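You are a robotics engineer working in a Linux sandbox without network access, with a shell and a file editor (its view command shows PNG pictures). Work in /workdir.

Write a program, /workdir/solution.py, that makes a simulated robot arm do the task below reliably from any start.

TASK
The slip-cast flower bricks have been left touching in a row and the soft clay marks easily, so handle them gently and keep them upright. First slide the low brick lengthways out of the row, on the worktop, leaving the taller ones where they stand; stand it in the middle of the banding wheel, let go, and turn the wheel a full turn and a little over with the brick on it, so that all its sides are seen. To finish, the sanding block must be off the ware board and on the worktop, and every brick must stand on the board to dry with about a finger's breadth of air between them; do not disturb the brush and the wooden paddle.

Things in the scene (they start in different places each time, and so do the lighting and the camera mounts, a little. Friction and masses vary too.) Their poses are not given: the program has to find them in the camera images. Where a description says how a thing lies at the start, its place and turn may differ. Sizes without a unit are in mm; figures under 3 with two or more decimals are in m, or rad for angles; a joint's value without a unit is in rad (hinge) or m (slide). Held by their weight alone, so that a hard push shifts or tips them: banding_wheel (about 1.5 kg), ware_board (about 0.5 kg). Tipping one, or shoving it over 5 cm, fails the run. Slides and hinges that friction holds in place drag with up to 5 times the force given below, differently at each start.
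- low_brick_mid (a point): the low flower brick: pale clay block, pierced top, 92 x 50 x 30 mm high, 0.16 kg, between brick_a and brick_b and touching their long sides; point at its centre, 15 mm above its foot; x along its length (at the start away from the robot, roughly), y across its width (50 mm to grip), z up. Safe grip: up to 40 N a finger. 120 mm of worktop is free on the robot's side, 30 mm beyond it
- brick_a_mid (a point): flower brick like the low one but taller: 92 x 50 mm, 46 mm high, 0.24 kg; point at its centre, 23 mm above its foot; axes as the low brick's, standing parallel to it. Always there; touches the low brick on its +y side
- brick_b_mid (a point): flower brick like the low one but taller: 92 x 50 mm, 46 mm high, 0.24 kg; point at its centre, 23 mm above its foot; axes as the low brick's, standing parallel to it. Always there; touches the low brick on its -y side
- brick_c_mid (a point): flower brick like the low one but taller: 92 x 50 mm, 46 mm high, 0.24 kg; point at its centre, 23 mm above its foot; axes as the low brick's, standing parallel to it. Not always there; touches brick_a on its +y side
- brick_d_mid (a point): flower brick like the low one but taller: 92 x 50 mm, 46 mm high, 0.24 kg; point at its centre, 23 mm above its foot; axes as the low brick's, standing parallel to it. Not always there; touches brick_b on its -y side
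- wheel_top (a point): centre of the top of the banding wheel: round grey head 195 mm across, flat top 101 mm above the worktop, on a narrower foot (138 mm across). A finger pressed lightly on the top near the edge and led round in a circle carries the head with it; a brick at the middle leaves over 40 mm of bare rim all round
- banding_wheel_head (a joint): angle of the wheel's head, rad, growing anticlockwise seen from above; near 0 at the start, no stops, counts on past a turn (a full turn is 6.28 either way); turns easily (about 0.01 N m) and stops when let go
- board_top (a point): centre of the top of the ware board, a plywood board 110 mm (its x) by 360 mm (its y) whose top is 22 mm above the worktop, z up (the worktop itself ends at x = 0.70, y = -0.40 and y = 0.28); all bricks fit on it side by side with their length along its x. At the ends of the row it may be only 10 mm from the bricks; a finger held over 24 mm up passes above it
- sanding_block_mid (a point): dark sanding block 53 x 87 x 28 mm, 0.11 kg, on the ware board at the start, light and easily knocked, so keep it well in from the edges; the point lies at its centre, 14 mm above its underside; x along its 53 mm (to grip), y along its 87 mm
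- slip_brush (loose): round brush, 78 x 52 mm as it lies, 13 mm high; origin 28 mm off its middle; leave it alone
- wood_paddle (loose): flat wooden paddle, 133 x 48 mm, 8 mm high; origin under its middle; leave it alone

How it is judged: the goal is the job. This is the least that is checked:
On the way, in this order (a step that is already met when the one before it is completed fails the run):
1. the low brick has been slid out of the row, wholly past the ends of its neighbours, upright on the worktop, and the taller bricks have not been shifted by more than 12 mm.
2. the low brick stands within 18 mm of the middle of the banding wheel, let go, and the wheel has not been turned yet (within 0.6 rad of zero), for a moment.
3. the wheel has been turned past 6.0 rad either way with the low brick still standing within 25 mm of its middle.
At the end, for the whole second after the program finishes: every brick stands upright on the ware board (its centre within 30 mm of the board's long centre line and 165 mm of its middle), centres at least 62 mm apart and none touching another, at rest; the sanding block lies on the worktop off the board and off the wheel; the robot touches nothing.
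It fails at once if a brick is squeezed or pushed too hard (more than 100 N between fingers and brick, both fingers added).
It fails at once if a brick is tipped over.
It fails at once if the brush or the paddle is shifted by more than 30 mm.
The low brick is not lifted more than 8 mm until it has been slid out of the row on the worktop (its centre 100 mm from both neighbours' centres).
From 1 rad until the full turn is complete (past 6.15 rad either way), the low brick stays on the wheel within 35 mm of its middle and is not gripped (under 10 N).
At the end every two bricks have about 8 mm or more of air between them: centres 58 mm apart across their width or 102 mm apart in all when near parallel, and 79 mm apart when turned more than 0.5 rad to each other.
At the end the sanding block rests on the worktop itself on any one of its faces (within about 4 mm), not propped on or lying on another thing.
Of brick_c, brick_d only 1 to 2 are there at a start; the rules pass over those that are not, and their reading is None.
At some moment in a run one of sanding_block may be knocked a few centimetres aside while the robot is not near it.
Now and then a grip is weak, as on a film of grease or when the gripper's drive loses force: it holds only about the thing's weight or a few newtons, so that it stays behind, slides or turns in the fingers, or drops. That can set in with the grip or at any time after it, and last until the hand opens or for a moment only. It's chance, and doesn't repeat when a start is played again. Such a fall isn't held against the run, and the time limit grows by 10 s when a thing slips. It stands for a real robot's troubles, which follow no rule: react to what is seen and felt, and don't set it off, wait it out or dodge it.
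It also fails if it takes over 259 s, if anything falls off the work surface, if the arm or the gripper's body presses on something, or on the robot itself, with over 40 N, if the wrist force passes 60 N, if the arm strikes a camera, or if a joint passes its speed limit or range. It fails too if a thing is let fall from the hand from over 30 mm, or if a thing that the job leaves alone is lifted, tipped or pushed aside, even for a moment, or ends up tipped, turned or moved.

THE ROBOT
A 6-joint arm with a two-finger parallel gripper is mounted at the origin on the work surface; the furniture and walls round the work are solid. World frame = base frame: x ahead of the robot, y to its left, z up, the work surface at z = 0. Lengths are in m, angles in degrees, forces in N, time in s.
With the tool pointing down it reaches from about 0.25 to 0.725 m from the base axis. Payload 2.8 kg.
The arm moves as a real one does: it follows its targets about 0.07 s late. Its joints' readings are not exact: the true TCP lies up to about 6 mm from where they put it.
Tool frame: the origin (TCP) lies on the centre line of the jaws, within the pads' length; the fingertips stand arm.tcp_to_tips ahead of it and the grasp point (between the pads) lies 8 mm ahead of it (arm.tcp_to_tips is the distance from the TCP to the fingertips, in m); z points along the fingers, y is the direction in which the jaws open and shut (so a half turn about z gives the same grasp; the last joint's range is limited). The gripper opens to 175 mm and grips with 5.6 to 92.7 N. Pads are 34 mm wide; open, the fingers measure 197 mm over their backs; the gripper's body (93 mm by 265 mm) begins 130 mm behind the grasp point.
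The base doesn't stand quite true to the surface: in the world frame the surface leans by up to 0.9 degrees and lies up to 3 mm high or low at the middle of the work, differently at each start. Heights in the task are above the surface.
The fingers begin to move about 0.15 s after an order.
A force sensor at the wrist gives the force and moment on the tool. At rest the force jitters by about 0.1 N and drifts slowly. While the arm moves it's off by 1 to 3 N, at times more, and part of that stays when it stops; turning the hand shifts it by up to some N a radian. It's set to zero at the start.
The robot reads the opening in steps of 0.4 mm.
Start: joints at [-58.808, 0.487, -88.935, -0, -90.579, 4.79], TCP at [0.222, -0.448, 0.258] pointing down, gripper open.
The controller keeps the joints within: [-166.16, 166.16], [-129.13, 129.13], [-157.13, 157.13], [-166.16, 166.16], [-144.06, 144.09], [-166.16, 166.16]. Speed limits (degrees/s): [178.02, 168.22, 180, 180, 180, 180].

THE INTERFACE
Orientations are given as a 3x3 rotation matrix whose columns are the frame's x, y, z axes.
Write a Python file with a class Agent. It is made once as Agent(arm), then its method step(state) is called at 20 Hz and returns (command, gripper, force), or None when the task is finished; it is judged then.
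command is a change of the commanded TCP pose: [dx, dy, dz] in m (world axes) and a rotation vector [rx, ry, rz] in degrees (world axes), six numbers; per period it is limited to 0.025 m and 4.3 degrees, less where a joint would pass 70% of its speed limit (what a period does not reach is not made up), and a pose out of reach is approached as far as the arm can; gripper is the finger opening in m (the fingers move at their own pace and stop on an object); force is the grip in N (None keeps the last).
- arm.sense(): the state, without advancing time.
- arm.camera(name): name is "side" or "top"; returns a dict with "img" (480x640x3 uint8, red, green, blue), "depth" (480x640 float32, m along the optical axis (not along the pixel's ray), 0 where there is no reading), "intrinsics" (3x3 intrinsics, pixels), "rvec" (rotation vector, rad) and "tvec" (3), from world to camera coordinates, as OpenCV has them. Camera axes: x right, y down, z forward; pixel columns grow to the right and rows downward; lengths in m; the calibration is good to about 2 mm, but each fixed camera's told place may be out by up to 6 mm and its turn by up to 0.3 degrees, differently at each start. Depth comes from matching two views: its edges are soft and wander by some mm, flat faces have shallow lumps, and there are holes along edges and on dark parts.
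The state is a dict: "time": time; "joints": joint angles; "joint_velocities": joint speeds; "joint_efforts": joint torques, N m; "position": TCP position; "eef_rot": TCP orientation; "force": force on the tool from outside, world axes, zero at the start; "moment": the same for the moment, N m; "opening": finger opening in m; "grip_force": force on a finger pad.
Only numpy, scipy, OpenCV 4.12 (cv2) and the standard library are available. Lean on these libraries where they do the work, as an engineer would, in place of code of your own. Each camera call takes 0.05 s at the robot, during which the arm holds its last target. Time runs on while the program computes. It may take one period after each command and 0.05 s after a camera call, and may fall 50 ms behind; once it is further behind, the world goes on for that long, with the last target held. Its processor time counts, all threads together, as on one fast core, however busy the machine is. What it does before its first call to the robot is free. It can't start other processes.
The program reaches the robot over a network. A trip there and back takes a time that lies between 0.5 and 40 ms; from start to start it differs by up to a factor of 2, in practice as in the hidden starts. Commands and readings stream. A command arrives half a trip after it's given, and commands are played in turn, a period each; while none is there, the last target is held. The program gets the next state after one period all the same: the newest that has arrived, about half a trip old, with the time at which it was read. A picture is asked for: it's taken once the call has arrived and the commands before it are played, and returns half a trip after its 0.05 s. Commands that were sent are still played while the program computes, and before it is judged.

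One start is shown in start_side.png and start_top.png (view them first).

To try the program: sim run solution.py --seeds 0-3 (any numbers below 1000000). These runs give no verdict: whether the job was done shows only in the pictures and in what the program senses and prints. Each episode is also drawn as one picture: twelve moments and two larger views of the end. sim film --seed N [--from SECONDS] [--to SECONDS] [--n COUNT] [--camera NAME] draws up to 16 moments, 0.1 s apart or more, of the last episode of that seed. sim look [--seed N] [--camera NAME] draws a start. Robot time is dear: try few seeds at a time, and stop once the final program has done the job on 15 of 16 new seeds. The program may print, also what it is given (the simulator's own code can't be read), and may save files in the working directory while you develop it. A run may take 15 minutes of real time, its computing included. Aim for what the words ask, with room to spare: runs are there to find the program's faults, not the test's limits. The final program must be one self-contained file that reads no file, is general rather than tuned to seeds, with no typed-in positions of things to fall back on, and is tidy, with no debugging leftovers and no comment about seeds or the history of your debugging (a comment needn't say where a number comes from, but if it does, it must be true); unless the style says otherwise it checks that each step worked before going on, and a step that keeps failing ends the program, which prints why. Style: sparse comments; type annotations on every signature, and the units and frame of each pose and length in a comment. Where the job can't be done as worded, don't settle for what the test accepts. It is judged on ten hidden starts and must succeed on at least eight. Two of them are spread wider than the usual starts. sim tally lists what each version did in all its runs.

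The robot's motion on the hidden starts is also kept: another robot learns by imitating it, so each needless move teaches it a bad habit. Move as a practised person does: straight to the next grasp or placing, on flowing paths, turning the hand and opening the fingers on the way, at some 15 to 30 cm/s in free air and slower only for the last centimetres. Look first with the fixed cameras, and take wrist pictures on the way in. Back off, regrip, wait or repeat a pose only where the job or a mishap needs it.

View /workdir/start_side.png

View /workdir/start_top.png

```bash
cd /workdir; ls -la; sim --help; sim run --help; sim look --help; sim film --help; nproc; python3 -V
```

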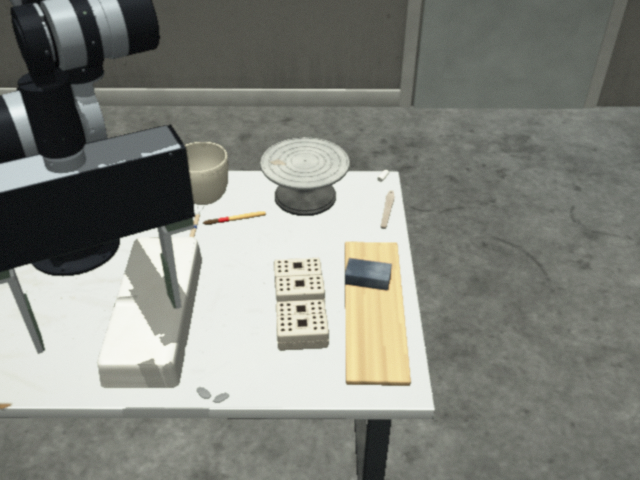

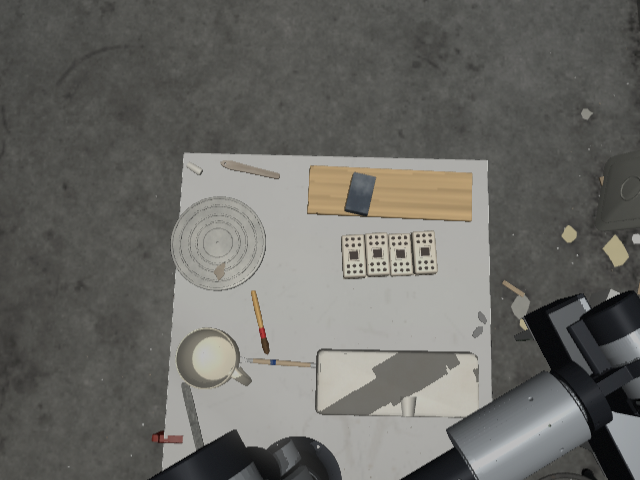

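```text
total 760
drwxr-xr-x  3 agent agent   4096 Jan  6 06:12 .
drwxr-xr-x 23 root  root    4096 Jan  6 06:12 ..
drwxr-xr-x  2 agent agent   4096 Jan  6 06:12 pics
-rw-r--r--  1 agent agent 429531 Jan  1  1970 start_side.png
-rw-r--r--  1 agent agent 334318 Jan  1  1970 start_top.png
usage: sim [-h] {run,look,film,tally} ...

positional arguments:
  {run,look,film,tally}

options:
  -h, --help            show this help message and exit
usage: sim run [-h] [--seeds SEEDS] [--film] program

positional arguments:
  program

options:
  -h, --help     show this help message and exit
  --seeds SEEDS
  --film
usage: sim look [-h] [--seed SEED] [--camera CAMERA]

options:
  -h, --help       show this help message and exit
  --seed SEED
  --camera CAMERA
usage: sim film [-h] [--seed SEED] [--from START] [--to STOP] [--n N]
                [--camera CAMERA]

options:
  -h, --help       show this help message and exit
  --seed SEED
  --from START
  --to STOP
  --n N
  --camera CAMERA
4
Python 3.13.15
```

```bash
cd /workdir; mkdir -p data; cat > cap.py <<'E'
import numpy as np, pickle, os, time
class Agent:
    def __init__(s, arm):
        s.arm=arm
        d={n:arm.camera(n) for n in("top","side")}
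        d['top2']=arm.camera('top')
        d['state']=arm.sense()
        n=len(os.listdir('data'))
        pickle.dump(d,open(f'data/c{n}.pkl','wb'))
        print(n,arm.tcp_to_tips,[a for a in dir(arm) if a[0]!='_'],d['state'])
    def step(s,st): return None
E
time sim run cap.py --seeds 0; ls data pics
```

```text
seed 0: ran (1.53 s)
  peaks (forces smoothed over 0.04 s; joint_speed as a share of its limit): {'wrist_N': 0.05, 'joint_speed': 0.0}
  printed:
    0 0.019 ['PlanningError', 'camera', 'sense', 'tcp_to_tips'] {'time': 0.225, 'joints': array([-5.88083686e+01,  5.10544969e-01, -8.89802554e+01,  6.62220316e-03,
           -9.05790168e+01,  4.78954110e+00]), 'joint_velocities': array([-0.02108795,  0.04797637,  0.02332568,  0.08729255, -0.0388055 ,
            0.03681891]), 'joint_efforts': array([-1.46111242e-01, -3.46567200e+01,  2.56403527e+01, -1.63795826e+00,
           -7.08324539e-03, -1.25115217e-02]), 'position': array([ 0.2221936 , -0.44755264,  0.2569122 ]), 'eef_rot': array([[ 4.44668514e-01, -8.95695054e-01, -5.32218328e-04],
           [-8.95694376e-01, -4.44668832e-01,  1.10224342e-03],
           [-1.22393488e-03, -1.34279801e-05, -9.99999251e-01]]), 'force': array([ 0.22962866,  0.04662652, -0.14597135]), 'moment': array([ 0.00347056, -0.00030851,  0.00093028]), 'grip_force': 0.0, 'opening': 0.174956}
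1 run
data:
c0.pkl

pics:

real	0m10.155s
user	0m0.034s
sys	0m0.026s
```

```bash
cd /workdir; for s in 1 2 3 4 5 6 7 8 9 10 11; do sim run cap.py --seeds $s >/dev/null; done; ls data pics; cat > v.py <<'E'
import pickle,cv2,numpy as np
ims=[];ims2=[]
for i in range(12):
    d=pickle.load(open(f'data/c{i}.pkl','rb'))
    ims.append(d['top']['img'][110:480,130:530,::-1]);ims2.append(d['side']['img'][100:470,80:480,::-1])
    if i<2:
      for n in('top','side'):
        c=d[n];R=cv2.Rodrigues(np.array(c['rvec']))[0];print(n,c['intrinsics'],-R.T@c['tvec'],R)
for n,l in(('a',ims),('b',ims2)):cv2.imwrite(n+'.png',np.vstack([np.hstack(l[k*4:k*4+4]) for k in range(3)]))
E
python3 v.py
```

View /workdir/a.png

View /workdir/b.png

```text
data:
c0.pkl
c1.pkl
c10.pkl
c11.pkl
c2.pkl
c3.pkl
c4.pkl
c5.pkl
c6.pkl
c7.pkl
c8.pkl
c9.pkl

pics:
top [[643.69837939   0.         332.48232938]
 [  0.         643.69837939 237.83514659]
 [  0.           0.           1.        ]] [ 0.2599665  -0.07181313  1.38272581] [[ 0.00258825 -0.9999788  -0.00597455]
 [-0.98342401 -0.0014621  -0.18131488]
 [ 0.1813023   0.00634481 -0.98340694]]
side [[696.23192417   0.         316.91959225]
 [  0.         696.23192417 241.74172522]
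 [  0.           0.           1.        ]] [ 0.5023965  -1.09540658  0.92300068] [[ 0.99978634  0.0089283  -0.01864313]
 [-0.00868322 -0.6370704  -0.77075671]
 [-0.01875853  0.77075391 -0.63685675]]
top [[643.69837939   0.         332.48232938]
 [  0.         643.69837939 237.83514659]
 [  0.           0.           1.        ]] [ 0.27648252 -0.06982925  1.37799812] [[-0.01902964 -0.99980747  0.00478559]
 [-0.98923527  0.01813339 -0.14520594]
 [ 0.14509121 -0.00749729 -0.98938988]]
side [[696.23192417   0.         316.91959225]
 [  0.         696.23192417 241.74172522]
 [  0.           0.           1.        ]] [ 0.53157198 -1.08189016  0.95220792] [[ 0.99925024  0.03214807 -0.02157447]
 [ 0.00535708 -0.66669119 -0.74531481]
 [-0.03834394  0.74464042 -0.66636355]]
```

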